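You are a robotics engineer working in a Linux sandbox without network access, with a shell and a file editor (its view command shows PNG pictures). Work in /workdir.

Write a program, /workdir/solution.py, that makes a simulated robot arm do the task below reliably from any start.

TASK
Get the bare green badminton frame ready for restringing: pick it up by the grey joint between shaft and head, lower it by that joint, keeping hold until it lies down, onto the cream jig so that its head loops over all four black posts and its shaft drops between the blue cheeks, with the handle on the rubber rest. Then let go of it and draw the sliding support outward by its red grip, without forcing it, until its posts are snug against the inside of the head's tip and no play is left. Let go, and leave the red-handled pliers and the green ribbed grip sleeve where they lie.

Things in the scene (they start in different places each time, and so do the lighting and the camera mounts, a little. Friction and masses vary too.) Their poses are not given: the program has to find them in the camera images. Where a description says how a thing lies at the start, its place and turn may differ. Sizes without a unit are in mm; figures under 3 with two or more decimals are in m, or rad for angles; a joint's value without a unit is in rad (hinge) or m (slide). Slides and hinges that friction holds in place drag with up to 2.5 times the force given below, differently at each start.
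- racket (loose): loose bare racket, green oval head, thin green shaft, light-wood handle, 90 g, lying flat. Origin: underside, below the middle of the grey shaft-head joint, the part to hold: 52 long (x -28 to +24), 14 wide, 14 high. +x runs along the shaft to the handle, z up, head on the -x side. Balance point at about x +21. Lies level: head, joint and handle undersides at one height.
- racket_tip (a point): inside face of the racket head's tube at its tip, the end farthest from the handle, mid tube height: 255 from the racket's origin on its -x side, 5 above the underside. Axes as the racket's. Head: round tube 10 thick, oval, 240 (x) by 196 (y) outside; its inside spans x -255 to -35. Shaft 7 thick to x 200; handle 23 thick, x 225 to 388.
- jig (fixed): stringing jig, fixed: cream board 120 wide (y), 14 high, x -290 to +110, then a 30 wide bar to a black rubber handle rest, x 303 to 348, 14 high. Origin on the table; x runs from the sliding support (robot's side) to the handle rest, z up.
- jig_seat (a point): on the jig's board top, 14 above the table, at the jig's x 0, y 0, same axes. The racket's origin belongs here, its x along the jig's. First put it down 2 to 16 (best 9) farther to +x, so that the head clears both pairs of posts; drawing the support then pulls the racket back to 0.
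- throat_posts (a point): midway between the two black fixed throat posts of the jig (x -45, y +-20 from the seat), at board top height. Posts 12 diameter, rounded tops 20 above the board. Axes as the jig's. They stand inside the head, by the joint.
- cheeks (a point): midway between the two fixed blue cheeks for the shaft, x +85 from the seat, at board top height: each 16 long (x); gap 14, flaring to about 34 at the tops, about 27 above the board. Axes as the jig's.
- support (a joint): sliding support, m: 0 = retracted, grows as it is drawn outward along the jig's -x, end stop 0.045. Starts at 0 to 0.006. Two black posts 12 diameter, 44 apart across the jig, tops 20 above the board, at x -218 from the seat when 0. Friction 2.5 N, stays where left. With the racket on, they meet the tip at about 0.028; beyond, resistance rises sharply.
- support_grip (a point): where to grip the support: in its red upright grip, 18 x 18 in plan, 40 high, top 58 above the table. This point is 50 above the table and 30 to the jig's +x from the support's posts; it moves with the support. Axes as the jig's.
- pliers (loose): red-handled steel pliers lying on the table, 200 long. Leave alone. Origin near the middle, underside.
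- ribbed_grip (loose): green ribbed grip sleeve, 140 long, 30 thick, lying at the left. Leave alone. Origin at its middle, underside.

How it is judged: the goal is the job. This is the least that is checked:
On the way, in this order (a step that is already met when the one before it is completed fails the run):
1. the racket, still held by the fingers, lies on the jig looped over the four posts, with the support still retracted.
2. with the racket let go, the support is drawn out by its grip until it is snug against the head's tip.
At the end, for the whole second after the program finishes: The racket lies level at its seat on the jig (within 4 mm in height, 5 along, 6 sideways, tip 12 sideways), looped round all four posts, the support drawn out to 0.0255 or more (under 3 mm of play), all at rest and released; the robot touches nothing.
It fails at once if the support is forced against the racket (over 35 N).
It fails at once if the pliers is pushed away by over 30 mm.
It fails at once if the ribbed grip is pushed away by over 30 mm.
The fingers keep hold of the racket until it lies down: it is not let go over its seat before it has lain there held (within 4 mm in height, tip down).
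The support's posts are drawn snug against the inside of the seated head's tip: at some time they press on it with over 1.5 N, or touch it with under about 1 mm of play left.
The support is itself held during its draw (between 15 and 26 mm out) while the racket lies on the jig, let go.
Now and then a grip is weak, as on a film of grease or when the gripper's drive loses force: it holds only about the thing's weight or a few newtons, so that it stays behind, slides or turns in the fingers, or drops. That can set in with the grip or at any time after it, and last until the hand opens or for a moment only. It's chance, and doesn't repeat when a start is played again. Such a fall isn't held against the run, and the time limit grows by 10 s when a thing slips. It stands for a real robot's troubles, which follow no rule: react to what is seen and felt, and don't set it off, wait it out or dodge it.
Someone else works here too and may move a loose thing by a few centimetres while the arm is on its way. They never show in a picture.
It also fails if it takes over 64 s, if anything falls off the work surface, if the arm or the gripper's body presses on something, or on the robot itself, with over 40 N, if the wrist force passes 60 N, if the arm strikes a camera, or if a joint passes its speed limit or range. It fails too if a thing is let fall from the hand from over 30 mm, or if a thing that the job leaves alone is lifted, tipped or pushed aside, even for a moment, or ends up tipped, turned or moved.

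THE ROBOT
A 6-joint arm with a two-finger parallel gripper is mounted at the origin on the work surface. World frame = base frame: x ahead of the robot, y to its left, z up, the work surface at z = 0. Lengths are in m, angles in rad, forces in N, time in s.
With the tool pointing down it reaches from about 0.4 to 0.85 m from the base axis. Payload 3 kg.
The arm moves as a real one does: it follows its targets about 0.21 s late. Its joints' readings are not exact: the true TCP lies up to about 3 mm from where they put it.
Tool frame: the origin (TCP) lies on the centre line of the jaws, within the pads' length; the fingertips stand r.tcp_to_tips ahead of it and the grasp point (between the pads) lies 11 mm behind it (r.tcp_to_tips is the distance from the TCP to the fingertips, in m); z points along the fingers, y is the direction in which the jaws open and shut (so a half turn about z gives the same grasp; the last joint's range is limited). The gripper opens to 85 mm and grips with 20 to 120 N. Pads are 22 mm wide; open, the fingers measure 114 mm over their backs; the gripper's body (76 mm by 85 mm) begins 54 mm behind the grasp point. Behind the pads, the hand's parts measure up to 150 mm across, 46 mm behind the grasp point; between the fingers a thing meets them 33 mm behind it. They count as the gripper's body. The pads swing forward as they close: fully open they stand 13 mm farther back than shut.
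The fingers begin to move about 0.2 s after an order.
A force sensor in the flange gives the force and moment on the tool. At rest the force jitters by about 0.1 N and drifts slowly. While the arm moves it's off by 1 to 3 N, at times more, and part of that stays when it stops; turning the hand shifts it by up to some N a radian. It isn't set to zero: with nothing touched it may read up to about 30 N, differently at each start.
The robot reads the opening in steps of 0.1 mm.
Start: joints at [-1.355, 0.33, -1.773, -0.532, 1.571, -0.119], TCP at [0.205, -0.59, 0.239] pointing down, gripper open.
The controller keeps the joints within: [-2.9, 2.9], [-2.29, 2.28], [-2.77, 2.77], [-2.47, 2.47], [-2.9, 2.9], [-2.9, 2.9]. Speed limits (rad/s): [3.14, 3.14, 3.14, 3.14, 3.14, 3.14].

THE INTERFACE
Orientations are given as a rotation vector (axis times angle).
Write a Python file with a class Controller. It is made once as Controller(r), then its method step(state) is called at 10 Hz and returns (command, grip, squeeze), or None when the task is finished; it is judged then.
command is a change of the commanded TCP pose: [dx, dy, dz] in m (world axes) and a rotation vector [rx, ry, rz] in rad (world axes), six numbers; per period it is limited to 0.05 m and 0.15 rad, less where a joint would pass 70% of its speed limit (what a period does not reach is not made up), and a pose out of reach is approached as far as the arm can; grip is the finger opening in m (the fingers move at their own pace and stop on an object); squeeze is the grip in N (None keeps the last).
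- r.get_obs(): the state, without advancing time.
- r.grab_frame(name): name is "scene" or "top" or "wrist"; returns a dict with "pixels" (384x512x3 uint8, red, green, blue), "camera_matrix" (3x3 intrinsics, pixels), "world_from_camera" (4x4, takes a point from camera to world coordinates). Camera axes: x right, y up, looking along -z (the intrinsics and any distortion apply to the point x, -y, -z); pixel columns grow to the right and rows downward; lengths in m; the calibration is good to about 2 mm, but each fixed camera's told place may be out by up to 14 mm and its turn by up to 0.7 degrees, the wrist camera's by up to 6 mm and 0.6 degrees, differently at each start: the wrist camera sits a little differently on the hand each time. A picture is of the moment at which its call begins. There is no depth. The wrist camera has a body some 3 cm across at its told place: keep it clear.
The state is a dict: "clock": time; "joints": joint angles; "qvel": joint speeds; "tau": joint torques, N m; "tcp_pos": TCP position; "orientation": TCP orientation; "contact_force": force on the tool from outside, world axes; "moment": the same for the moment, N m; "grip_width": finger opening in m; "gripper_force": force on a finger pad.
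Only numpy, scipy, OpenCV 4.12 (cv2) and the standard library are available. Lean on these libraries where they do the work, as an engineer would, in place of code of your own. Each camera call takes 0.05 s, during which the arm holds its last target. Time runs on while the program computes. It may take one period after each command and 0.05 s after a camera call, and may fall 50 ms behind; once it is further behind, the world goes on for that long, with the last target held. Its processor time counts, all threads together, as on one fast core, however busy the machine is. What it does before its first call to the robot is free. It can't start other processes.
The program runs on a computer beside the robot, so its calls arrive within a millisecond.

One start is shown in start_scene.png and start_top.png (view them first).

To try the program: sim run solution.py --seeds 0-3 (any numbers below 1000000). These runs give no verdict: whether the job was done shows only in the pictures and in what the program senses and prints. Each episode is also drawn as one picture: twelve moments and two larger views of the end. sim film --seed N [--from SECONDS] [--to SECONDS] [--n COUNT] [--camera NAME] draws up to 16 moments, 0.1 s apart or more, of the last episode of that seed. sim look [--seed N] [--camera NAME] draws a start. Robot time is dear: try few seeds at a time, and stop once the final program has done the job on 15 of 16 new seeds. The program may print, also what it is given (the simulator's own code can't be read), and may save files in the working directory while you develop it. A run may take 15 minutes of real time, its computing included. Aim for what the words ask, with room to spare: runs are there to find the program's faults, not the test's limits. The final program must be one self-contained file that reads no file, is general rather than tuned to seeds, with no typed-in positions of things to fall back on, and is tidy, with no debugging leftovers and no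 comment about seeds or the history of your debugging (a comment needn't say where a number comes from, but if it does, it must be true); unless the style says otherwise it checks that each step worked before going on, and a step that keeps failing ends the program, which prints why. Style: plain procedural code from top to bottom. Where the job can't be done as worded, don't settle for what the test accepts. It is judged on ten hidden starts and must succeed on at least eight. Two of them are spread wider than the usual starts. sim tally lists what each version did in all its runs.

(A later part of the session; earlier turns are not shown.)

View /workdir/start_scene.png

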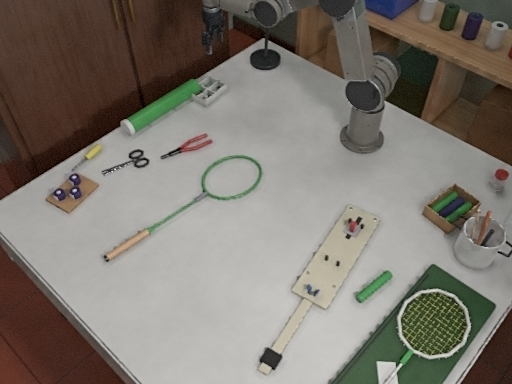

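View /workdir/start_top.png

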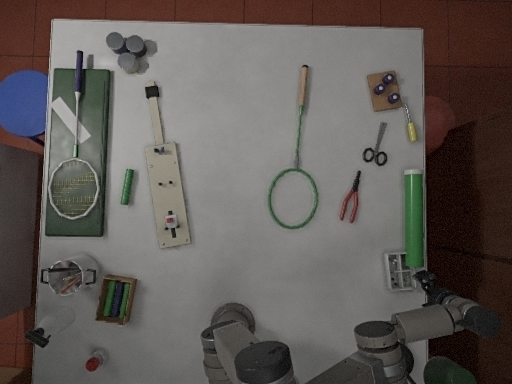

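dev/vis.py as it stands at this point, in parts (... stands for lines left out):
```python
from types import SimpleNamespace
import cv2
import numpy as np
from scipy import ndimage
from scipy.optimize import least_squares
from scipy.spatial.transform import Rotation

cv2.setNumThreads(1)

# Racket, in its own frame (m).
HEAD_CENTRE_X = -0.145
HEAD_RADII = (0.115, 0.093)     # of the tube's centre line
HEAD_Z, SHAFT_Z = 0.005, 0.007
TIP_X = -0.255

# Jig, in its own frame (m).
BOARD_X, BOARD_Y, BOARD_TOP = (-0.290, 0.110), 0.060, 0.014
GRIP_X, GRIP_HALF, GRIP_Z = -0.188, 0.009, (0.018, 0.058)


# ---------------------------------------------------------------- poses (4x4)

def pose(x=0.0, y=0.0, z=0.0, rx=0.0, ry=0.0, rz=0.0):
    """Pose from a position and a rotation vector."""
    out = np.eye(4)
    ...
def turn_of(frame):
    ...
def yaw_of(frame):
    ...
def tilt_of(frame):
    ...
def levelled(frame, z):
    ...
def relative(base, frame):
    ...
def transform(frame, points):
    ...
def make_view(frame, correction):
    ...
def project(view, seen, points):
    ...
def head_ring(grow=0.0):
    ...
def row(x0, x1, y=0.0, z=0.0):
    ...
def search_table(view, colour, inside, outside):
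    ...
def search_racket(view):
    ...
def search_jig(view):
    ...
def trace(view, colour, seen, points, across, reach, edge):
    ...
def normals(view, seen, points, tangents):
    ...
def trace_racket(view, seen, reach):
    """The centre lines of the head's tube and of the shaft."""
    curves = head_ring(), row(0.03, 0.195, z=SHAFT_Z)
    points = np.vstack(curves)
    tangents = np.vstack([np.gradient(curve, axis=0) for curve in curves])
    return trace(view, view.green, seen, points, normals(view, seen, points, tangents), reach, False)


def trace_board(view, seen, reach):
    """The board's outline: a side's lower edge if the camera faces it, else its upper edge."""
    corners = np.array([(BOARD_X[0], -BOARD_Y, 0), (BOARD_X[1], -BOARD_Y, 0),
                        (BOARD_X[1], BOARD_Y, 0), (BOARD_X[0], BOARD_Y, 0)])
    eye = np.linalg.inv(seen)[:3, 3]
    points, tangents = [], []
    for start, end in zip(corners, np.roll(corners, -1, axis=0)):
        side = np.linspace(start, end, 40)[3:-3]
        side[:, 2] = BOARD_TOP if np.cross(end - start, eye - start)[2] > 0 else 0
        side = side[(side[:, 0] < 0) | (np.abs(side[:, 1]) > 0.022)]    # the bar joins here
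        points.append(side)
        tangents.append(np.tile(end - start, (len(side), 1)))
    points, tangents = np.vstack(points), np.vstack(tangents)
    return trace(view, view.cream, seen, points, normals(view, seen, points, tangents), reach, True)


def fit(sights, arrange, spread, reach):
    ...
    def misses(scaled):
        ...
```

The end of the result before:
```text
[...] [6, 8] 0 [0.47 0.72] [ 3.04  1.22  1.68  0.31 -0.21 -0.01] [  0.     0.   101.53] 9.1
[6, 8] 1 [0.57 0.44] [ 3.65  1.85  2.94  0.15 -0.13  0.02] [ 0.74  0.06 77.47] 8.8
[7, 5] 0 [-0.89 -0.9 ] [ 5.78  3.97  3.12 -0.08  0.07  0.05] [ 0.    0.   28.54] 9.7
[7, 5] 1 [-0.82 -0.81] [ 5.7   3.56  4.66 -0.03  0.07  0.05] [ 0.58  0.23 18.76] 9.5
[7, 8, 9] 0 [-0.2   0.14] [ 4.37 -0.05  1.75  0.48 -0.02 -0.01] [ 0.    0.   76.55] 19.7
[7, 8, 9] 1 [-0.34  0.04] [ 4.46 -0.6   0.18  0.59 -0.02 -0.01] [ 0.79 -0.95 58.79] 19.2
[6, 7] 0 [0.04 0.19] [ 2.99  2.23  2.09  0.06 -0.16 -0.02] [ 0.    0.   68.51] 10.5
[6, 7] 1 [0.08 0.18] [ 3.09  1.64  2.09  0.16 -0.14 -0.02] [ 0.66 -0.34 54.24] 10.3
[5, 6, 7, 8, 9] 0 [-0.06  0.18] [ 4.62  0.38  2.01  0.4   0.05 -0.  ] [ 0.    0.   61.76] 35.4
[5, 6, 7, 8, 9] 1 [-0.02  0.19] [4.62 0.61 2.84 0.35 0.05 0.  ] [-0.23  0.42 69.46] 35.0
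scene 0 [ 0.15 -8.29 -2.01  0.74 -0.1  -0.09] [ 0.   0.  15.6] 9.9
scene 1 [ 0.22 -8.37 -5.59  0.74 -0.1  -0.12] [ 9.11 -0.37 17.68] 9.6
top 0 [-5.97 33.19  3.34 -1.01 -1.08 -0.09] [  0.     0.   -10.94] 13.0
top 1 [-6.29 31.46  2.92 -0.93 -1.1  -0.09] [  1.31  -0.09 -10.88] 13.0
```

```bash
cd /workdir; python3 - <<'E'
v=open('dev/vis.py').read()
head='''"""Mount the bare badminton frame on the stringing jig and draw the support snug.

The job is the generator do_job at the bottom: each `yield` is one control period.
The fixed cameras find things roughly, the wrist camera measures them, the scene camera
watches how the racket hangs in the hand, and the force sensor ends every move into contact.
"""
'''
v=v.replace('''GRIP_X, GRIP_HALF, GRIP_Z = -0.188, 0.009, (0.018, 0.058)
''','''BOARD_BEVEL = 0.0005            # rounded edges make the board look this much smaller
GRIP_X, GRIP_WIDTH, GRIP_Z = -0.188, 0.018, (0.018, 0.058)
LANDING_X = 0.009               # here the head clears both pairs of posts
SNUG_TRAVEL = 0.028

# Handling (m, m/s, N).
HOLD_X = 0.012                  # pads wholly on the joint, close to the balance point
TIP_CLEARANCE = 0.0035          # fingertips above the racket's underside
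CARRY_HEIGHT = 0.078            # the head passes over the red grip
GRIP_TIPS_Z = 0.040             # the fingertips stay above the support's posts
WIDE, NARROW = 0.085, 0.036
RACKET_SQUEEZE, SUPPORT_SQUEEZE = 70.0, 25.0
FAST, GENTLE, SLOW, CREEP = 0.4, 0.12, 0.02, 0.005
PERIOD = 0.1
TRIES = 4


class StepFailed(Exception):
    """A step did not have its intended result; the message says why."""
''').replace('TIP_X = -0.255\n','TIP_X = -0.255\nJOINT_WIDTH = 0.014\n')
v=v.replace('''    eye = np.linalg.inv''','''    corners -= BOARD_BEVEL * np.sign(corners)
    eye = np.linalg.inv''')
v=v.replace("curves = head_ring(), row","curves = head_ring()[2:-1], row")
v+='''

def fit_thing(views, tracer, guess, spread, reach):
    """A thing's pose near a guess, and each view's count of points that bear it out."""
    shift, counts = fit([(view, tracer) for view in views],
                        lambda p: [relative(view.camera, guess @ pose(*p)) for view in views],
                        spread, reach)
    return guess @ pose(*shift), counts


def snap(bot, name):
    return make_view(bot.robot.grab_frame(name), bot.corrections[name])


def calibrate_fixed_camera(bot, name, view, things):
    """Correct a fixed camera so that it sees each (tracer, pose) where the wrist camera did."""
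    shift, counts = fit([(view, tracer) for tracer, _ in things],
                        lambda p: [relative(view.camera @ pose(*p), thing) for _, thing in things],
                        [0.008] * 3 + [0.006] * 3, 0.035)
    if min(counts) >= 50:
        bot.corrections[name] = bot.corrections[name] @ pose(*shift)


def find_racket(bot):
    """The racket's pose to within some millimetres, wherever it lies, from the fixed cameras."""
    views = [snap(bot, "scene"), snap(bot, "top")]
    fits = [fit_thing(views, trace_racket, search_racket(view)[1], [0.02] * 3 + [0.08] * 3, 0.035)
            for view in views]
    racket, counts = max(fits, key=lambda result: sum(result[1]))
    if sum(counts) < 60:
        raise StepFailed("the racket is not to be seen")
    return racket


def support_travel(view, jig):
    """How far the support is drawn out, from the outline of its red grip."""
    seen = relative(view.camera, jig)
    half = (-GRIP_WIDTH / 2, GRIP_WIDTH / 2)
    box = np.array([(GRIP_X + x, y, z) for x in half for y in half for z in GRIP_Z])

    def outline(pixels):
        moments = cv2.moments(cv2.convexHull(pixels.astype(np.float32)))
        return np.array([moments["m10"], moments["m01"]]) / moments["m00"]

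    travels = np.arange(-0.004, 0.049, 0.0002)
    expected = np.array([outline(project(view, seen, box - (t, 0, 0))) for t in travels])
    blobs, _ = cv2.findContours((view.red > 0.4).astype(np.uint8), cv2.RETR_EXTERNAL,
                                cv2.CHAIN_APPROX_SIMPLE)
    for blob in sorted(blobs, key=cv2.contourArea, reverse=True):
        if cv2.contourArea(blob) > 200:
            misses = np.linalg.norm(expected - outline(blob), axis=1)
            if misses.min() < 6:
                return travels[misses.argmin()]
    raise StepFailed("the support's red grip is not to be seen")


# ---------------------------------------------------------------- moving

def hand_over(thing, x, z, yaw=0.0):
    """Tool pose pointing down at a thing, with the TCP at (x, 0, z) of the thing's frame."""
    return thing @ pose(x, 0, z, rz=yaw) @ pose(rx=np.pi)


def raised(frame, height):
    return pose(z=height) @ frame


def hand(bot):
    state = bot.robot.get_obs()
    return pose(*state["tcp_pos"], *state["orientation"])


def force(bot):
    return np.array(bot.robot.get_obs()["contact_force"])


def jaw_gap(bot):
    return bot.robot.get_obs()["grip_width"]


def send(bot, target):
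    """Spend one period with the arm's target set to a pose."""
    command = np.r_[target[:3, 3] - bot.target[:3, 3], turn_of(target @ np.linalg.inv(bot.target))]
    bot.target = target
    yield command, bot.opening, bot.squeeze


def pause(bot, periods):
    """Hold still; returns the mean force meanwhile."""
    readings = []
    for _ in range(periods):
        yield from send(bot, bot.target)
        readings.append(force(bot))
    return np.mean(readings, axis=0)


def glide(bot, goal, speed=FAST):
    """Lead the target to a pose along a straight line, easing in and out."""
    start = bot.target
    shift = goal[:3, 3] - start[:3, 3]
    turn = turn_of(relative(start, goal))
    periods = max(np.linalg.norm(shift) / (speed * PERIOD), np.linalg.norm(turn) / 0.13)
    count = int(periods * np.pi / 2) + 1
    for share in (1 - np.cos(np.pi * np.arange(1, count + 1) / count)) / 2:
        yield from send(bot, pose(*shift * share) @ start @ pose(0, 0, 0, *turn * share))


def move(bot, goal, speed=FAST):
    """Glide to a pose and wait for the arm to come to rest."""
    yield from glide(bot, goal, speed)
    for _ in range(10):
        before = hand(bot)
        yield from pause(bot, 1)
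        drift = relative(before, hand(bot))
        if np.linalg.norm(drift[:3, 3]) < 0.0006 and np.linalg.norm(turn_of(drift)) < 0.002:
            break
    if np.linalg.norm(relative(goal, hand(bot))[:3, 3]) > 0.008:
        bot.target = hand(bot)      # out of reach: the robot's own target stopped short too


def feel(bot, direction, distance, speed, limit, zero):
    """Advance steadily; stops and returns True once the resistance passes `limit`."""
    count = max(int(np.ceil(distance / (speed * PERIOD))), 0)
    for _ in range(count):
        yield from send(bot, pose(*direction * distance / count) @ bot.target)
        if (zero - force(bot)) @ direction > limit:
            yield from send(bot, pose(*-direction * speed * 0.25) @ bot.target)   # undo the lead
            return True
    return False


def descend(bot, goal, overshoot):
    """Feel straight down to the height of a pose and `overshoot` beyond; True on contact."""
    down = np.array([0.0, 0.0, -1.0])
    zero = yield from pause(bot, 1)
    for stop, speed, limit in ((0.003, SLOW, 6.0), (-overshoot, CREEP, 4.0)):
        if (yield from feel(bot, down, bot.target[2, 3] - goal[2, 3] - stop, speed, limit, zero)):
            return True
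    return False


def set_jaws(bot, opening):
    """Order an opening and wait until the fingers have stopped."""
    bot.opening = opening
    yield from pause(bot, 4)
    for _ in range(15):
        before = jaw_gap(bot)
        yield from pause(bot, 1)
        if abs(jaw_gap(bot) - before) < 0.0003:
            break


def close_on(bot, width, squeeze, name):
    bot.squeeze = squeeze
    yield from set_jaws(bot, 0.0)
    if abs(jaw_gap(bot) - width) > 0.004:
        yield from let_go(bot)
        raise StepFailed(f"the fingers did not close on the {name}")


def let_go(bot):
    """Open a little, rise clear, and open fully to free the wrist camera's view."""
    yield from set_jaws(bot, NARROW)
    yield from glide(bot, raised(bot.target, 0.08), 0.25)
    bot.opening = WIDE


# ---------------------------------------------------------------- the job

def survey_jig(bot):
    """Measure the jig, and with it the cameras' mounting errors, from two wrist headings."""
    fixed = {name: snap(bot, name) for name in ("top", "scene")}
    score, rough = max((search_jig(view) for view in fixed.values()), key=lambda hit: hit[0])
    if score < 0.15:
        raise StepFailed("the jig is not to be seen")
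    views = []
    for lookout in (hand_over(rough, -0.085, 0.2, -np.pi / 2), hand_over(rough, 0.02, 0.13)):
        yield from move(bot, lookout)
        views.append(snap(bot, "wrist"))
    shift, counts = fit(
        [(view, trace_board) for view in views],
        lambda p: [relative(view.camera @ pose(*p[3:]), rough @ pose(p[0], p[1], rz=p[2]))
                   for view in views],
        [0.03, 0.03, 0.1] + [0.003] * 3 + [0.004] * 3, 0.04)
    if counts[0] < 70 or counts[1] < 30:
        raise StepFailed("the jig's outline does not show in the wrist camera")
    jig = rough @ pose(shift[0], shift[1], rz=shift[2])
    bot.corrections["wrist"] = pose(*shift[3:])
    for name, view in fixed.items():
        calibrate_fixed_camera(bot, name, view, [(trace_board, jig)])
    return jig


def measure_racket(bot, jig):
    """Bring the wrist camera over the lying racket and return its exact pose."""
    yield from move(bot, hand_over(levelled(find_racket(bot), 0), -0.015, 0.21))
    racket, counts = fit_thing([snap(bot, "wrist")], trace_racket, find_racket(bot),
                               [0.01] * 3 + [0.03] * 3, 0.02)
    if counts[0] < 50:
        raise StepFailed("the racket does not show in the wrist camera")
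    if racket[2, 3] < 0.004 and tilt_of(racket) < 0.025:
        racket = levelled(racket, 0)
        calibrate_fixed_camera(bot, "scene", snap(bot, "scene"),
                               [(trace_board, jig), (trace_racket, racket)])
    return racket


def grasp_racket(bot, racket):
    """Close the fingers on the joint; returns the racket's pose in the hand."""
    grasp = hand_over(racket, HOLD_X, bot.robot.tcp_to_tips + TIP_CLEARANCE)
    bot.opening = NARROW
    yield from move(bot, raised(grasp, 0.02), 0.3)
    now, counts = fit_thing([snap(bot, "scene"), snap(bot, "wrist")], trace_racket, racket,
                            [0.01, 0.01, 0.0002, 0.002, 0.002, 0.03], 0.02)
    moved = relative(racket, now)
    if counts[1] < 10 or np.linalg.norm(moved[:2, 3]) > 0.004 or abs(yaw_of(moved)) > 0.03:
        yield from let_go(bot)
        raise StepFailed("the racket has moved")
    grasp = grasp @ pose(y=-moved[1, 3])
    yield from glide(bot, raised(grasp, 0.02))
    if (yield from descend(bot, grasp, 0.0)):
        if hand(bot)[2, 3] > grasp[2, 3] + 0.004:
            yield from let_go(bot)
            raise StepFailed("something is in the fingers' way")
        yield from glide(bot, raised(bot.target, 0.002))
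    yield from close_on(bot, JOINT_WIDTH, RACKET_SQUEEZE, "racket's joint")
    return relative(hand(bot), racket @ pose(y=moved[1, 3]))


def check_hold(bot, held):
    """The racket's pose in the hand as the cameras see it now; fails if it has been lost."""
    if jaw_gap(bot) < 0.003:
        yield from let_go(bot)
        raise StepFailed("the racket slipped out of the fingers")
    tool = hand(bot)
    views = [snap(bot, "scene"), snap(bot, "wrist")]
    racket, counts = fit_thing(views, trace_racket, tool @ held,
                               [0.004, 0.002, 0.002, 0.005, 0.1, 0.01], 0.04)
    return relative(tool, racket) if counts[0] >= 25 else held


def has_slipped(before, after):
    change = relative(before, after)
    return np.linalg.norm(change[:3, 3]) > 0.004 or tilt_of(change) > 0.025


def lies_at(racket, place):
    """Whether the racket's joint and tip are both at a place, and down."""
    points = np.array([(0, 0, 0), (TIP_X, 0, 0)])
    misses = np.abs(transform(relative(place, racket), points) - points)
    return bool(np.all(misses < [(0.007, 0.004, 0.003), (0.007, 0.010, 0.005)]))


def lay_down(bot, held, place):
    """Carry the racket over a place and lower it, still held; True if it lies there."""
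    for height, speed in ((CARRY_HEIGHT - place[2, 3], 0.3), (0.030, GENTLE), (0.010, 0.05)):
        yield from move(bot, raised(place, height) @ np.linalg.inv(held), speed)
        seen = yield from check_hold(bot, held)
        change = relative(held, seen)
        held = seen if has_slipped(held, seen) else held @ pose(y=change[1, 3], rz=yaw_of(change))
    touched = yield from descend(bot, place @ np.linalg.inv(held), 0.008)
    yield from pause(bot, 2)
    held = yield from check_hold(bot, held)
    return touched and lies_at(hand(bot) @ held, place), held


def mount_racket(bot, jig):
    """Pick the racket up, lay it over the posts, and let go of it there."""
    racket = yield from measure_racket(bot, jig)
    held = yield from grasp_racket(bot, racket)
    grasp = bot.target
    yield from move(bot, raised(grasp, 0.02), GENTLE)
    if has_slipped(held, (yield from check_hold(bot, held))):
        yield from descend(bot, grasp, 0.0)
        yield from let_go(bot)
        raise StepFailed("the racket slipped in the fingers")
    for _ in range(TRIES):
        yield from glide(bot, raised(grasp, CARRY_HEIGHT), 0.15)
        seated, held = yield from lay_down(bot, held, jig @ pose(LANDING_X, 0, BOARD_TOP))
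        if seated:
            yield from let_go(bot)
            return
        grasp = bot.target
    raise RuntimeError("the racket will not lie down on the jig")


def inspect_support(bot, jig):
    """Look down on the support; returns the jig's pose as seen from there, and the travel."""
    yield from move(bot, hand_over(jig, GRIP_X, 0.15, -np.pi / 2))
    view = snap(bot, "wrist")
    jig, _ = fit_thing([view], trace_board, jig, [0.002, 0.002, 0.001, 1e-4, 1e-4, 0.002], 0.008)
    racket, counts = fit_thing([view, snap(bot, "scene")], trace_racket, raised(jig, BOARD_TOP),
                               [0.01, 0.005, 0.002, 0.01, 0.01, 0.02], 0.02)
    if counts[0] < 25 or not lies_at(racket, jig @ pose(LANDING_X / 2, 0, BOARD_TOP)):
        raise StepFailed("the racket does not lie at its seat")
    return levelled(jig, 0), support_travel(view, jig)


def draw_support(bot, jig):
    """Draw the support out until the head resists, with a finger behind its grip."""
    jig, travel = yield from inspect_support(bot, jig)
    grasp = hand_over(jig, GRIP_X - travel, bot.robot.tcp_to_tips + GRIP_TIPS_Z, -np.pi / 2)
    bot.opening = NARROW
    yield from move(bot, grasp, GENTLE)
    zero = yield from pause(bot, 2)
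    yield from close_on(bot, GRIP_WIDTH, SUPPORT_SQUEEZE, "support's grip")

    outward = -jig[:3, 0]
    free_run = SNUG_TRAVEL - 0.004 - travel
    limit = 12.0
    resisted = yield from feel(bot, outward, free_run, 0.012, limit, zero)
    if not resisted:
        if free_run > 0.006:
            limit = min(limit, (zero - force(bot)) @ outward + 5.0)
        resisted = yield from feel(bot, outward, 0.012, 0.003, limit, zero)
    yield from pause(bot, 2)
    yield from let_go(bot)

    _, travel = yield from inspect_support(bot, jig)
    if not resisted or abs(travel - SNUG_TRAVEL) > 0.002:
        raise StepFailed(f"the support is not snug (drawn {travel * 1000:.1f} mm)")


def persist(step, *args):
    """Run a step, trying again a few times if it fails."""
    for _ in range(TRIES - 1):
        try:
            return (yield from step(*args))
        except StepFailed as why:
            print(f"Trying again: {why}.")
    return (yield from step(*args))


def do_job(robot):
    bot = SimpleNamespace(robot=robot, opening=WIDE, squeeze=RACKET_SQUEEZE,
                          corrections={name: np.eye(4) for name in ("top", "scene", "wrist")})
    bot.target = hand(bot)
    try:
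        jig = yield from persist(survey_jig, bot)
        yield from persist(mount_racket, bot, jig)
        yield from persist(draw_support, bot, jig)
        print("Done: the racket is mounted and the support is snug.")
    except (StepFailed, RuntimeError) as why:
        print(f"Stopped: {why}.")


class Controller:
    def __init__(self, r):
        self.job = do_job(r)

    def step(self, state):
        return next(self.job, None)
'''
open('solution.py','w').write(head+v)
E
cat > dev/hooks.py <<'E'

# ---- development hooks
import pickle,os,sys
np.set_printoptions(precision=2,suppress=True,linewidth=200)
G=SimpleNamespace(r=None,frames=[],states=[],jig=None,name=None)
six=lambda T:np.r_[T[:3,3]*1e3,np.degrees(turn_of(T))]
def L(*a): print('%.1f'%G.r.get_obs()['clock'],*a)
def snap(bot,name):
    f=bot.robot.grab_frame(name);G.frames.append((bot.robot.get_obs()['clock'],name,f,bot.corrections[name]));G.bot=bot
    return make_view(f,bot.corrections[name])
_ft=fit_thing
def fit_thing(views,tracer,guess,spread,reach):
    T,n=_ft(views,tracer,guess,spread,reach);who=sys._getframe(1).f_code.co_name
    L(who,tracer.__name__[6:],'J',six(relative(G.jig,T)),'d',six(relative(guess,T)),n);return T,n
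_sj=survey_jig
def survey_jig(bot):
    G.jig=yield from _sj(bot);L('jig',six(G.jig),'wrist',six(bot.corrections['wrist']));G.name='%d_%d'%tuple(six(G.jig)[:2]);return G.jig
_st=support_travel
def support_travel(v,j):
    t=_st(v,j);L('travel %.1f'%(t*1e3));return t
_fe=feel
def feel(bot,d,dist,sp,lim,zero):
    r=yield from _fe(bot,d,dist,sp,lim,zero);L('feel',r,'lim %.1f f %.1f'%(lim,(zero-force(bot))@d),six(relative(G.jig,hand(bot)))[:3],'gap %.1f'%(jaw_gap(bot)*1e3));return r
_C=Controller
class Controller(_C):
    def __init__(s,r): G.r=r;_C.__init__(s,r)
    def step(s,st):
        o=_C.step(s,st);g=s.job;nm=[]
        while g is not None and getattr(g,'gi_frame',None): nm.append(g.gi_code.co_name);g=g.gi_yieldfrom
        G.states.append((st,G.bot.target,nm))
        if o is None: pickle.dump((G.jig,G.frames,G.states),open(f'/workdir/dev/log_{G.name}.pkl','wb'))
        return o
E
cat solution.py dev/hooks.py > dev/dbg.py; sim run dev/dbg.py --seeds 1
```

```text
seed 1: ran (40.51 s, 0.61 s of it while the program computed)
  peaks (forces smoothed over 0.04 s; joint_speed as a share of its limit): {'wrist_N': 45.76, 'joint_speed': 0.4}
  printed:
    6.3 jig [650.28 100.99   0.     0.     0.    10.62] wrist [ 3.86  2.16  2.22 -0.02 -0.    0.02]
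    6.5 find_racket racket J [-111.28 -373.49    3.78    1.15   -0.87  -36.35] d [-1.76  2.9   3.78  1.35 -0.45  1.27] [103, 120]
    6.6 find_racket racket J [-111.28 -373.49    3.78    1.15   -0.88  -36.35] d [ 0.51 -1.55  3.78  1.35 -0.45  1.27] [103, 120]
    9.0 find_racket racket J [-112.35 -374.95    2.15    0.81   -0.91  -36.04] d [-1.71  1.1   2.15  1.04 -0.59  1.58] [120, 65]
    9.1 find_racket racket J [-112.35 -374.95    2.15    0.81   -0.91  -36.04] d [-1.71  1.1   2.15  1.04 -0.59  1.58] [120, 65]
    9.1 measure_racket racket J [-116.67 -375.3    -1.23   -0.01    0.36  -36.26] d [-3.32 -2.89 -3.3  -1.15  0.94 -0.22] [88]
    10.7 grasp_racket racket J [-116.05 -375.29    0.36    0.06   -0.23  -36.17] d [ 0.49  0.38  0.36  0.12 -0.2   0.09] [120, 21]
    11.8 feel False lim 6.0 f 0.3 [-106.97 -382.63   18.93] gap 36.0
    12.5 feel False lim 4.0 f 0.1 [-106.97 -382.64   12.96] gap 36.0
    13.9 check_hold racket J [-116.66 -375.6    20.9     0.18   -0.65  -35.91] d [-0.02 -0.59  1.18  0.36 -0.55  0.35] [120, 18]
    17.3 check_hold racket J [13.33 -1.45 80.93  0.27 -0.81  0.29] d [ 4.42 -0.85  2.3   0.29 -0.73  0.32] [80, 17]
    18.4 check_hold racket J [ 8.58 -0.25 44.8   0.13  0.16  0.04] d [-0.71 -0.14 -0.09  0.1   0.25  0.01] [79, 17]
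    19.5 check_hold racket J [ 1.86 -0.43 22.14  0.04 -1.25  0.15] d [-6.4  -0.17 -2.12  0.03 -1.27  0.16] [79, 18]
    19.9 feel False lim 6.0 f -0.1 [16.25  0.19 31.84] gap 11.4
    20.9 feel True lim 4.0 f 8.2 [17.8   0.59 26.4 ] gap 11.4
    21.2 check_hold racket J [ 2.89 -0.06 14.45  0.   -2.35  0.18] d [-0.39 -0.05  0.23 -0.01 -0.89 -0.03] [79, 19]
    22.9 check_hold racket J [15.47 -0.1  80.61  0.1   2.06 -0.21] d [ 6.43  0.29  1.51  0.11  2.17 -0.2 ] [79, 17]
    24.0 check_hold racket J [ 9.88  0.79 45.47 -0.08  0.34  0.1 ] d [ 0.53 -0.04  0.47  0.11  0.39  0.01] [78, 17]
    25.1 check_hold racket J [ 7.07  0.08 23.67  0.29 -0.32  0.  ] d [-1.24  0.06 -0.6   0.24 -0.33 -0.  ] [79, 18]
    25.6 feel False lim 6.0 f -0.0 [16.57  0.46 30.3 ] gap 11.4
    26.2 feel True lim 4.0 f 7.3 [18.06  0.26 26.4 ] gap 11.4
    26.5 check_hold racket J [ 7.1  -0.17 15.66  0.24 -1.46  0.04] d [-2.41 -0.09 -0.56  0.22 -1.3   0.04] [79, 17]
    30.1 inspect_support board J [-0.43 -0.09  0.21  0.    0.    0.04] d [-0.43 -0.09  0.21  0.    0.    0.04] [73]
    30.1 inspect_support racket J [ 8.61 -0.19 14.08  0.72 -0.16 -0.54] d [ 9.04 -0.11 -0.12  0.72 -0.16 -0.58] [82, 120]
    30.1 travel 2.0
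    34.5 feel False lim 12.0 f 3.7 [-208.13   -0.5    48.38] gap 17.2
    36.7 feel True lim 8.7 f 12.5 [-216.14   -0.5    48.51] gap 17.2
    39.1 inspect_support board J [-0.37  0.09  0.19 -0.    0.    0.02] d [ 0.06  0.18  0.19 -0.    0.   -0.02] [74]
    39.1 inspect_support racket J [-0.27 -0.05 15.12  0.25 -0.37 -0.32] d [ 0.1  -0.14  0.93  0.25 -0.37 -0.34] [74, 116]
    39.1 travel 27.0
    Done: the racket is mounted and the support is snug.
seed 1 drawn, picture: /workdir/pics/film_4_1.png
1 run
```

View /workdir/pics/film_4_1.png

```bash
cd /workdir; cat > dev/tr.py <<'E'
import sys,pickle;sys.path.insert(0,'.')
from solution import *
np.set_printoptions(precision=1,suppress=True,linewidth=200,floatmode='fixed')
J,F,S=pickle.load(open(f'dev/log_{sys.argv[1]}.pkl','rb'))
for a,b in zip(sys.argv[2::2],sys.argv[3::2]):
    z=None
    for st,T,nm in S:
        if float(a)<=st['clock']<=float(b):
            if z is None:z=st['contact_force'];zm=st['moment']
            print('%.1f'%st['clock'],transform(np.linalg.inv(J),st['tcp_pos'])*1e3,relative(J,T)[:3,3]*1e3,'F',(st['contact_force']-z)@J[:3,:3],'M',(st['moment']-zm)@J[:3,:3]*100,'%.1f %.0f'%(st['grip_width']*1e3,st['gripper_force']),nm[3:5])
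    print()
E
cat > dev/fr.py <<'E'
import sys,pickle;sys.path.insert(0,'.')
from solution import *
J,F,S=pickle.load(open(f'dev/log_{sys.argv[1]}.pkl','rb'))
rows=[]
for n in('wrist','scene'):
    rows.append(np.hstack([min((f for f in F if f[1]==n),key=lambda f:abs(f[0]-float(t)))[2]['pixels'][...,::-1] for t in sys.argv[2:]]))
cv2.imwrite('dev/m.png',np.vstack(rows))
E
python3 dev/tr.py 650_100 12.2 13.9 20.2 21.6 25.8 27.4 32 37.8; python3 dev/fr.py 650_100 13.9 17.3 21.2
```

View /workdir/dev/m.png

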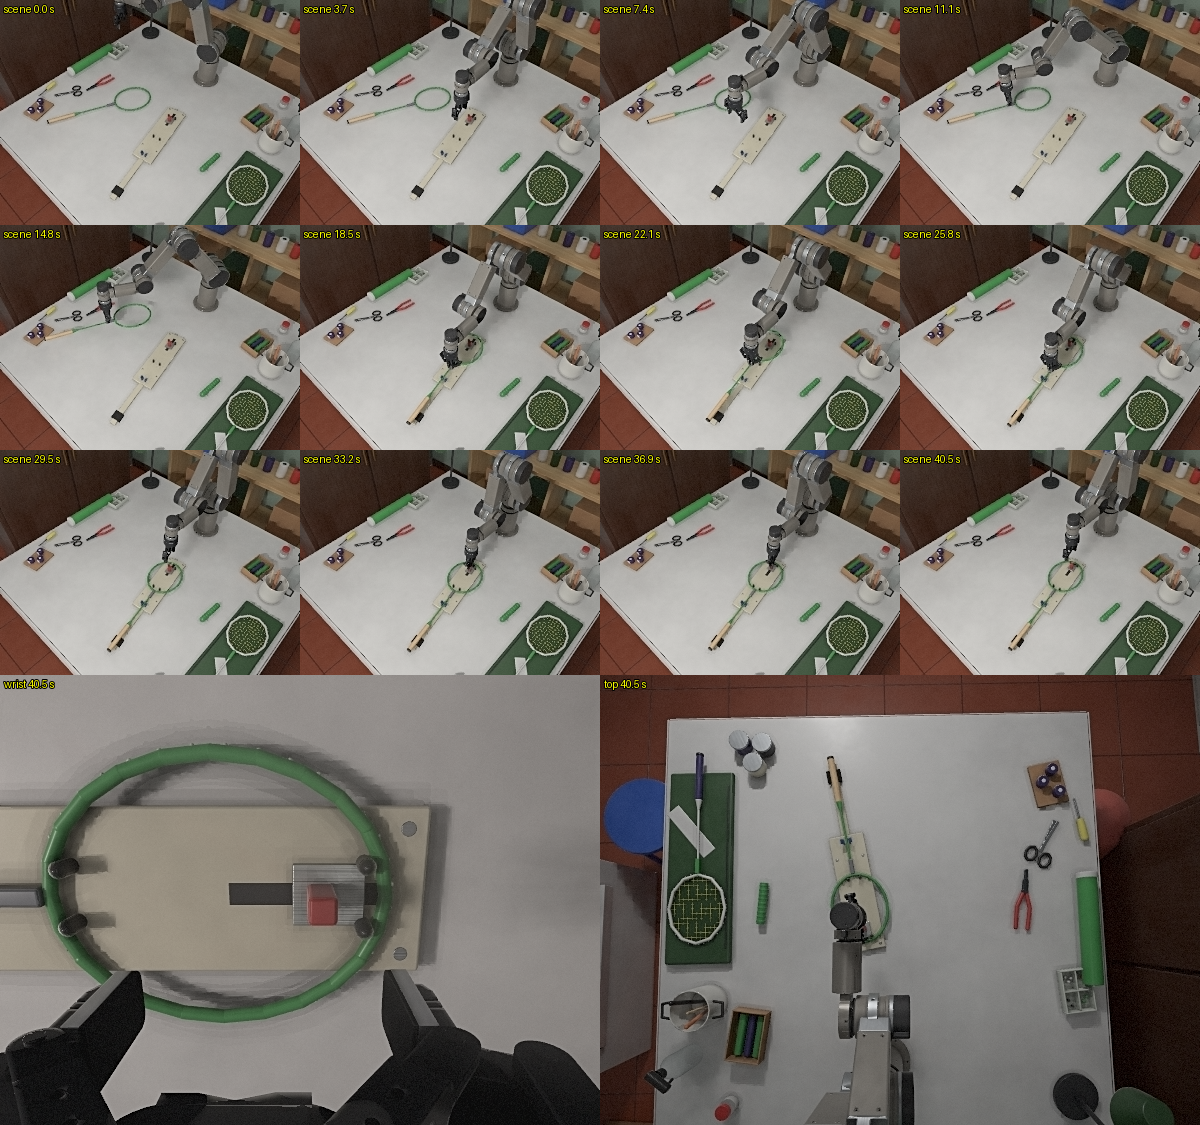

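```text
12.2 [-107.0 -382.6   14.3] [-106.8 -382.1   12.4] F [0.0 0.0 0.0] M [0.0 0.0 0.0] 36.0 0 ['grasp_racket', 'descend']
12.3 [-107.0 -382.6   13.9] [-106.8 -382.1   11.9] F [ 0.1 -0.2 -0.3] M [ 0.5 -0.8  0.4] 36.0 0 ['grasp_racket', 'descend']
12.4 [-107.0 -382.6   13.4] [-106.8 -382.1   11.5] F [ 0.1 -0.2  0.1] M [-1.1  0.2  0.1] 36.0 0 ['grasp_racket', 'descend']
12.5 [-107.0 -382.6   13.0] [-106.8 -382.1   11.5] F [-0.2  0.1 -0.0] M [-0.2 -0.6  0.1] 36.0 0 ['grasp_racket', 'close_on']
12.6 [-107.0 -382.6   12.5] [-106.8 -382.1   11.5] F [-0.2  0.2  0.1] M [-1.1  0.2 -1.2] 36.0 0 ['grasp_racket', 'close_on']
12.7 [-107.0 -382.6   12.3] [-106.8 -382.1   11.5] F [-0.2  0.0  0.2] M [-2.9 -1.9  1.0] 36.0 0 ['grasp_racket', 'close_on']
12.8 [-107.0 -382.6   12.1] [-106.8 -382.1   11.5] F [ 0.0  0.3 -0.2] M [-1.2 -0.6  1.1] 22.7 0 ['grasp_racket', 'close_on']
12.9 [-106.7 -382.8   12.4] [-106.8 -382.1   11.5] F [-0.3  0.5  1.4] M [ 5.6  8.3 -2.4] 11.4 71 ['grasp_racket', 'close_on']
13.0 [-106.7 -382.8   12.4] [-106.8 -382.1   16.5] F [-0.2  0.2  0.6] M [-0.5  4.2  0.0] 11.4 71 ['move', 'glide']
13.1 [-106.7 -382.8   12.4] [-106.8 -382.1   26.5] F [-0.2  0.1  0.8] M [-1.6  2.0  1.2] 11.4 71 ['move', 'glide']
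13.2 [-106.7 -382.8   12.4] [-106.8 -382.1   31.5] F [-0.0 -0.1  0.6] M [-2.8  1.3  1.1] 11.4 71 ['move', 'glide']
13.3 [-106.4 -383.1   16.9] [-106.8 -382.1   31.5] F [ 0.5 -0.2 -2.1] M [-0.4  1.2  1.2] 11.4 71 ['move', 'pause']
13.4 [-105.6 -383.9   24.9] [-106.8 -382.1   31.5] F [-0.7 -0.2 -1.5] M [0.7 0.6 0.3] 11.4 71 ['move', 'pause']
13.5 [-105.0 -384.4   30.3] [-106.8 -382.1   31.5] F [ 0.5 -0.5 -0.2] M [-4.4 -4.3  1.2] 11.4 71 ['move', 'pause']
13.6 [-105.8 -383.7   31.6] [-106.8 -382.1   31.5] F [ 0.1 -0.0 -1.8] M [1.3 1.6 0.0] 11.4 71 ['move', 'pause']
13.7 [-106.3 -383.2   32.0] [-106.8 -382.1   31.5] F [ 0.3 -0.1 -1.4] M [0.2 1.5 0.5] 11.4 71 ['move', 'pause']
13.8 [-106.6 -383.0   32.1] [-106.8 -382.1   34.4] F [ 0.2  0.1 -2.0] M [2.2 1.2 0.8] 11.4 71 ['glide', 'send']

20.2 [16.2  0.2 28.3] [17.2  0.4 26.9] F [0.0 0.0 0.0] M [0.0 0.0 0.0] 11.4 71 ['lay_down', 'descend']
20.3 [16.8  0.1 28.2] [17.2  0.4 26.4] F [ 0.1  0.1 -0.0] M [-0.6  1.9  0.2] 11.4 71 ['lay_down', 'descend']
20.4 [17.0  0.4 27.8] [17.2  0.4 25.9] F [ 0.5  0.1 -0.2] M [-0.7 -1.5 -5.6] 11.4 71 ['lay_down', 'descend']
20.5 [17.1  0.7 27.4] [17.2  0.4 25.4] F [ 0.3 -0.2  0.3] M [-0.8 -1.3 -5.1] 11.4 71 ['lay_down', 'descend']
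20.6 [17.1  0.7 27.0] [17.2  0.4 25.0] F [ 0.0 -0.2  0.2] M [-1.6 -1.1 -4.0] 11.4 71 ['lay_down', 'descend']
20.7 [17.2  0.7 26.5] [17.2  0.4 24.5] F [-0.4 -0.4  1.5] M [ 1.6  3.0 -4.8] 11.4 71 ['lay_down', 'descend']
20.8 [17.5  0.6 26.4] [17.2  0.4 25.7] F [-1.4 -0.3  5.6] M [ 8.1 25.5 -1.4] 11.4 71 ['lay_down', 'descend']
20.9 [17.8  0.6 26.4] [17.2  0.4 25.7] F [-2.0  0.0  8.2] M [12.3 38.6 -3.0] 11.4 72 ['lay_down', 'pause']
21.0 [17.8  0.6 26.4] [17.2  0.4 25.7] F [-2.2  0.1  8.0] M [11.4 36.2 -3.9] 11.4 72 ['lay_down', 'pause']
21.1 [17.8  0.6 26.4] [17.2  0.4 28.1] F [-2.0 -0.1  8.0] M [ 9.4 36.7 -2.8] 11.4 72 ['glide', 'send']
21.3 [17.8  0.6 26.4] [17.2  0.4 34.9] F [-2.1  0.1  7.7] M [11.4 36.2 -1.4] 11.4 72 ['glide', 'send']
21.4 [17.8  0.6 26.4] [17.2  0.4 45.2] F [-2.1  0.1  7.9] M [10.7 37.9 -1.2] 11.4 72 ['glide', 'send']
21.5 [17.9  0.6 27.7] [17.2  0.4 58.0] F [ 0.4  0.0 -0.8] M [ 1.0 -2.6 -1.2] 11.4 71 ['glide', 'send']

25.8 [16.6  0.5 27.4] [17.6  0.4 25.7] F [0.0 0.0 0.0] M [0.0 0.0 0.0] 11.4 71 ['lay_down', 'descend']
25.9 [17.2  0.4 27.1] [17.6  0.4 25.2] F [-0.3 -0.0  0.3] M [ 0.9 -2.3  2.0] 11.4 71 ['lay_down', 'descend']
26.0 [17.4  0.3 26.6] [17.6  0.4 24.7] F [-0.5 -0.4  0.9] M [ 3.6  5.0 -0.2] 11.4 71 ['lay_down', 'descend']
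26.1 [17.7  0.3 26.4] [17.6  0.4 25.9] F [-1.6 -0.4  3.9] M [ 9.2 22.8  1.8] 11.4 71 ['lay_down', 'descend']
26.2 [18.1  0.3 26.4] [17.6  0.4 25.9] F [-2.0  0.0  7.1] M [12.0 37.7 -0.2] 11.4 72 ['lay_down', 'pause']
26.3 [18.1  0.3 26.4] [17.6  0.4 25.9] F [-2.1  0.2  6.8] M [12.7 34.8  1.4] 11.4 72 ['lay_down', 'pause']
26.4 [18.1  0.3 26.4] [17.6  0.4 25.9] F [-2.1  0.0  6.7] M [14.5 37.3  2.0] 11.4 72 ['let_go', 'set_jaws']
26.6 [18.1  0.3 26.4] [17.6  0.4 25.9] F [-2.2  0.1  6.7] M [11.8 36.9  1.0] 11.4 72 ['let_go', 'set_jaws']
26.7 [18.1  0.3 26.4] [17.6  0.4 25.9] F [-2.1 -0.1  6.5] M [13.9 35.7  2.4] 11.4 72 ['let_go', 'set_jaws']
26.8 [18.1  0.3 26.4] [17.6  0.4 25.9] F [-0.3 -0.1  0.6] M [0.2 6.9 2.2] 24.8 0 ['let_go', 'set_jaws']
26.9 [18.1  0.3 26.4] [17.6  0.4 25.9] F [-0.3 -0.0  0.2] M [-0.0  6.2  3.0] 35.8 0 ['let_go', 'set_jaws']
27.0 [18.1  0.3 26.4] [17.6  0.4 31.3] F [-0.2 -0.2  0.4] M [-0.5  6.1  0.1] 36.0 0 ['let_go', 'glide']
27.1 [18.1  0.3 26.4] [17.6  0.4 45.9] F [-0.2 -0.1  0.3] M [-1.3  6.6  1.3] 36.0 0 ['let_go', 'glide']
27.2 [17.8  0.3 26.6] [17.6  0.4 65.9] F [-0.0  0.2 -0.2] M [-1.1  5.8  0.8] 36.0 0 ['let_go', 'glide']
27.3 [17.9  0.3 33.9] [17.6  0.4 85.9] F [ 0.1 -0.2 -0.8] M [-0.5  6.2  1.1] 36.0 0 ['let_go', 'glide']

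32.0 [-190.4   -0.5   48.7] [-190.4   -0.2   48.0] F [0.0 0.0 0.0] M [0.0 0.0 0.0] 36.0 0 ['pause', 'send']
32.1 [-190.4   -0.5   48.7] [-190.4   -0.2   48.0] F [ 0.1  0.1 -0.3] M [ 0.5 -0.5 -2.0] 36.0 0 ['close_on', 'set_jaws']
32.2 [-190.4   -0.5   48.6] [-190.4   -0.2   48.0] F [-0.1 -0.1 -0.1] M [ 0.4 -2.0 -1.5] 36.0 0 ['close_on', 'set_jaws']
32.3 [-190.4   -0.5   48.6] [-190.4   -0.2   48.0] F [-0.0  0.2 -0.2] M [ 1.7  0.2 -1.2] 36.0 0 ['close_on', 'set_jaws']
32.4 [-190.4   -0.5   48.6] [-190.4   -0.2   48.0] F [-0.2 -0.0 -0.3] M [ 1.0 -0.4 -2.7] 22.7 0 ['close_on', 'set_jaws']
32.5 [-190.3   -0.5   48.7] [-190.4   -0.2   48.0] F [-2.6  1.1  3.4] M [19.8 55.9 -5.7] 17.2 31 ['close_on', 'set_jaws']
32.6 [-190.3   -0.5   48.7] [-191.6   -0.2   48.0] F [-2.5  1.2  3.4] M [18.3 54.7 -8.2] 17.2 31 ['feel', 'feel']
32.7 [-190.3   -0.5   48.7] [-192.7   -0.2   48.0] F [-2.5  0.9  3.5] M [ 22.2  53.5 -12.2] 17.2 31 ['feel', 'feel']
32.8 [-190.5   -0.4   48.7] [-193.9   -0.2   48.0] F [ 2.9 -0.7  2.1] M [-13.9 -54.7 -11.0] 17.2 31 ['feel', 'feel']
32.9 [-191.3   -0.4   48.7] [-195.1   -0.2   48.0] F [ 3.3 -1.8  7.5] M [-37.2 -48.7  -8.6] 17.2 32 ['feel', 'feel']
33.0 [-192.2   -0.5   48.6] [-196.2   -0.2   48.0] F [ 2.9  0.2 10.8] M [  5.7 -46.3  -7.2] 17.2 32 ['feel', 'feel']
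33.1 [-193.2   -0.5   48.6] [-197.4   -0.2   48.0] F [ 3.0  0.8 14.3] M [ 17.8 -43.5  -9.6] 17.2 33 ['feel', 'feel']
33.2 [-194.2   -0.5   48.6] [-198.5   -0.2   48.0] F [ 3.1  0.9 18.3] M [ 21.0 -40.8  -6.4] 17.2 33 ['feel', 'feel']
33.3 [-195.2   -0.5   48.5] [-199.7   -0.2   48.0] F [ 3.2  1.1 21.5] M [ 25.0 -38.9  -9.3] 17.2 34 ['feel', 'feel']
33.4 [-196.2   -0.5   48.5] [-200.9   -0.2   48.0] F [ 3.4  1.4 24.5] M [ 28.2 -36.6  -7.7] 17.2 34 ['feel', 'feel']
33.5 [-197.2   -0.5   48.5] [-202.0   -0.2   48.0] F [ 3.0  1.9 28.0] M [ 32.3 -32.0  -4.6] 17.2 35 ['feel', 'feel']
33.6 [-198.2   -0.5   48.5] [-203.2   -0.2   48.0] F [ 3.3  1.6 31.5] M [ 35.1 -30.7  -8.8] 17.2 35 ['feel', 'feel']
33.7 [-199.2   -0.5   48.4] [-204.3   -0.2   48.0] F [ 3.2  1.9 34.0] M [ 37.6 -26.4  -7.7] 17.2 35 ['feel', 'feel']
33.8 [-200.3   -0.5   48.4] [-205.5   -0.2   48.0] F [ 3.4  2.2 37.0] M [ 42.2 -27.2  -8.4] 17.2 36 ['feel', 'feel']
33.9 [-201.3   -0.5   48.4] [-206.6   -0.2   48.0] F [ 3.2  1.9 39.6] M [ 40.6 -22.9  -7.0] 17.2 36 ['feel', 'feel']
34.0 [-202.4   -0.5   48.4] [-207.8   -0.2   48.0] F [ 3.3  1.6 42.2] M [ 42.4 -22.9  -9.2] 17.2 37 ['feel', 'feel']
34.1 [-203.4   -0.5   48.3] [-209.0   -0.2   48.0] F [ 3.5  1.7 45.0] M [ 43.0 -21.3  -9.5] 17.2 37 ['feel', 'feel']
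34.2 [-204.6   -0.5   48.4] [-210.1   -0.2   48.0] F [ 3.1  1.3 42.8] M [ 33.0 -23.4  -5.0] 17.2 37 ['feel', 'feel']
34.3 [-205.8   -0.5   48.4] [-211.3   -0.2   48.0] F [ 3.0  1.3 41.7] M [ 35.5 -26.1  -9.4] 17.2 37 ['feel', 'feel']
34.4 [-207.0   -0.5   48.4] [-212.4   -0.2   48.0] F [ 3.5  1.5 41.8] M [ 36.3 -27.7  -6.2] 17.2 37 ['feel', 'feel']
34.5 [-208.1   -0.5   48.4] [-212.7   -0.2   48.0] F [ 3.8  1.8 41.9] M [ 39.2 -26.8 -11.1] 17.2 37 ['feel', 'feel']
34.6 [-209.3   -0.5   48.4] [-213.0   -0.2   48.0] F [ 3.7  1.6 42.2] M [ 37.1 -25.8  -5.6] 17.2 37 ['feel', 'feel']
34.7 [-210.1   -0.5   48.4] [-213.3   -0.2   48.0] F [ 3.4  1.7 41.7] M [ 40.4 -27.2  -9.6] 17.2 37 ['feel', 'feel']
34.8 [-210.7   -0.5   48.4] [-213.6   -0.2   48.0] F [ 3.5  1.4 41.8] M [ 36.9 -26.9  -8.1] 17.2 37 ['feel', 'feel']
34.9 [-211.1   -0.5   48.4] [-213.9   -0.2   48.0] F [ 3.6  1.5 41.9] M [ 37.8 -25.7  -8.8] 17.2 37 ['feel', 'feel']
35.0 [-211.4   -0.5   48.4] [-214.2   -0.2   48.0] F [ 3.7  1.6 41.8] M [ 37.8 -25.8  -9.1] 17.2 37 ['feel', 'feel']
35.1 [-211.7   -0.5   48.4] [-214.5   -0.2   48.0] F [ 3.7  1.7 42.0] M [ 37.8 -26.1  -7.4] 17.2 37 ['feel', 'feel']
35.2 [-212.0   -0.5   48.4] [-214.8   -0.2   48.0] F [ 3.4  1.8 42.1] M [ 39.0 -26.8  -6.8] 17.2 37 ['feel', 'feel']
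35.3 [-212.3   -0.5   48.4] [-215.1   -0.2   48.0] F [ 3.6  1.7 42.0] M [ 39.9 -27.1  -7.6] 17.2 37 ['feel', 'feel']
35.4 [-212.6   -0.5   48.4] [-215.4   -0.2   48.0] F [ 3.6  1.7 42.2] M [ 40.3 -26.3  -9.8] 17.2 37 ['feel', 'feel']
35.5 [-212.9   -0.5   48.4] [-215.7   -0.2   48.0] F [ 3.5  1.6 42.0] M [ 40.3 -25.7  -7.9] 17.2 37 ['feel', 'feel']
35.6 [-213.2   -0.5   48.4] [-216.0   -0.2   48.0] F [ 3.5  1.7 42.2] M [ 39.3 -24.9  -9.3] 17.2 37 ['feel', 'feel']
35.7 [-213.5   -0.5   48.4] [-216.3   -0.2   48.0] F [ 3.4  1.7 42.0] M [ 38.7 -25.6  -8.6] 17.2 37 ['feel', 'feel']
35.8 [-213.8   -0.5   48.4] [-216.6   -0.2   48.0] F [ 3.5  2.0 42.0] M [ 39.1 -24.9  -9.8] 17.2 37 ['feel', 'feel']
35.9 [-214.1   -0.5   48.4] [-216.9   -0.2   48.0] F [ 3.3  1.9 42.5] M [ 41.4 -25.5  -8.1] 17.2 37 ['feel', 'feel']
36.0 [-214.4   -0.5   48.4] [-217.2   -0.2   48.0] F [ 3.3  1.9 42.3] M [ 38.6 -25.5 -10.1] 17.2 37 ['feel', 'feel']
36.1 [-214.7   -0.5   48.4] [-217.5   -0.2   48.0] F [ 3.3  1.9 42.3] M [ 37.8 -26.0 -10.9] 17.2 37 ['feel', 'feel']
36.2 [-215.0   -0.5   48.4] [-217.8   -0.2   48.0] F [ 3.3  1.9 42.3] M [ 40.6 -24.9 -10.1] 17.2 37 ['feel', 'feel']
36.3 [-215.3   -0.5   48.4] [-218.1   -0.2   48.0] F [ 3.4  1.8 42.2] M [ 40.2 -25.2  -9.6] 17.2 37 ['feel', 'feel']
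36.4 [-215.6   -0.5   48.4] [-218.4   -0.2   48.0] F [ 4.3  1.8 41.3] M [ 40.7 -49.3  -7.3] 17.2 37 ['feel', 'feel']
36.5 [-215.8   -0.5   48.4] [-218.7   -0.2   48.0] F [ 6.9  2.0 38.9] M [ 41.8 -97.5  -7.7] 17.2 36 ['feel', 'feel']
36.6 [-216.0   -0.5   48.5] [-218.0   -0.2   48.0] F [10.0  1.6 35.7] M [  37.4 -153.5  -11.4] 17.2 36 ['feel', 'feel']
36.7 [-216.1   -0.5   48.5] [-218.0   -0.2   48.0] F [12.5  1.4 32.9] M [  35.7 -205.5  -13.3] 17.2 35 ['pause', 'send']
36.8 [-216.2   -0.5   48.5] [-218.0   -0.2   48.0] F [12.4  1.5 32.8] M [  34.9 -203.3  -13.1] 17.2 35 ['pause', 'send']
36.9 [-216.2   -0.5   48.5] [-218.0   -0.2   48.0] F [12.2  1.6 32.9] M [  35.2 -202.6  -11.2] 17.2 35 ['let_go', 'set_jaws']
37.0 [-216.2   -0.5   48.5] [-218.0   -0.2   48.0] F [12.4  1.4 32.7] M [  35.4 -202.6  -11.1] 17.2 35 ['let_go', 'set_jaws']
37.1 [-216.2   -0.5   48.5] [-218.0   -0.2   48.0] F [12.5  1.5 32.9] M [  33.1 -200.7  -11.7] 17.2 35 ['let_go', 'set_jaws']
37.2 [-217.8   -0.2   47.6] [-218.0   -0.2   48.0] F [ 0.1 -0.1 -0.1] M [ 0.6  1.9 -1.8] 30.6 0 ['let_go', 'set_jaws']
37.3 [-217.9   -0.2   47.6] [-218.0   -0.2   48.0] F [ 0.3  0.1 -0.3] M [ 2.7  0.9 -3.4] 36.0 0 ['let_go', 'set_jaws']
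37.4 [-218.5   -0.0   47.0] [-218.0   -0.2   53.4] F [ 0.4  0.1 -0.4] M [ 1.5 -1.2 -0.8] 36.0 0 ['let_go', 'glide']
37.5 [-218.3   -0.1   47.8] [-218.0   -0.2   68.0] F [ 0.3 -0.0 -0.7] M [ 0.6 -1.1 -0.3] 36.0 0 ['let_go', 'glide']
37.6 [-218.1   -0.1   50.4] [-218.0   -0.2   88.0] F [ 0.5  0.0 -1.1] M [ 1.7  0.5 -1.1] 36.0 0 ['let_go', 'glide']
37.7 [-218.1   -0.1   57.9] [-218.0   -0.2  108.0] F [ 0.3  0.0 -1.9] M [-0.2 -1.9 -2.3] 36.0 0 ['let_go', 'glide']
```

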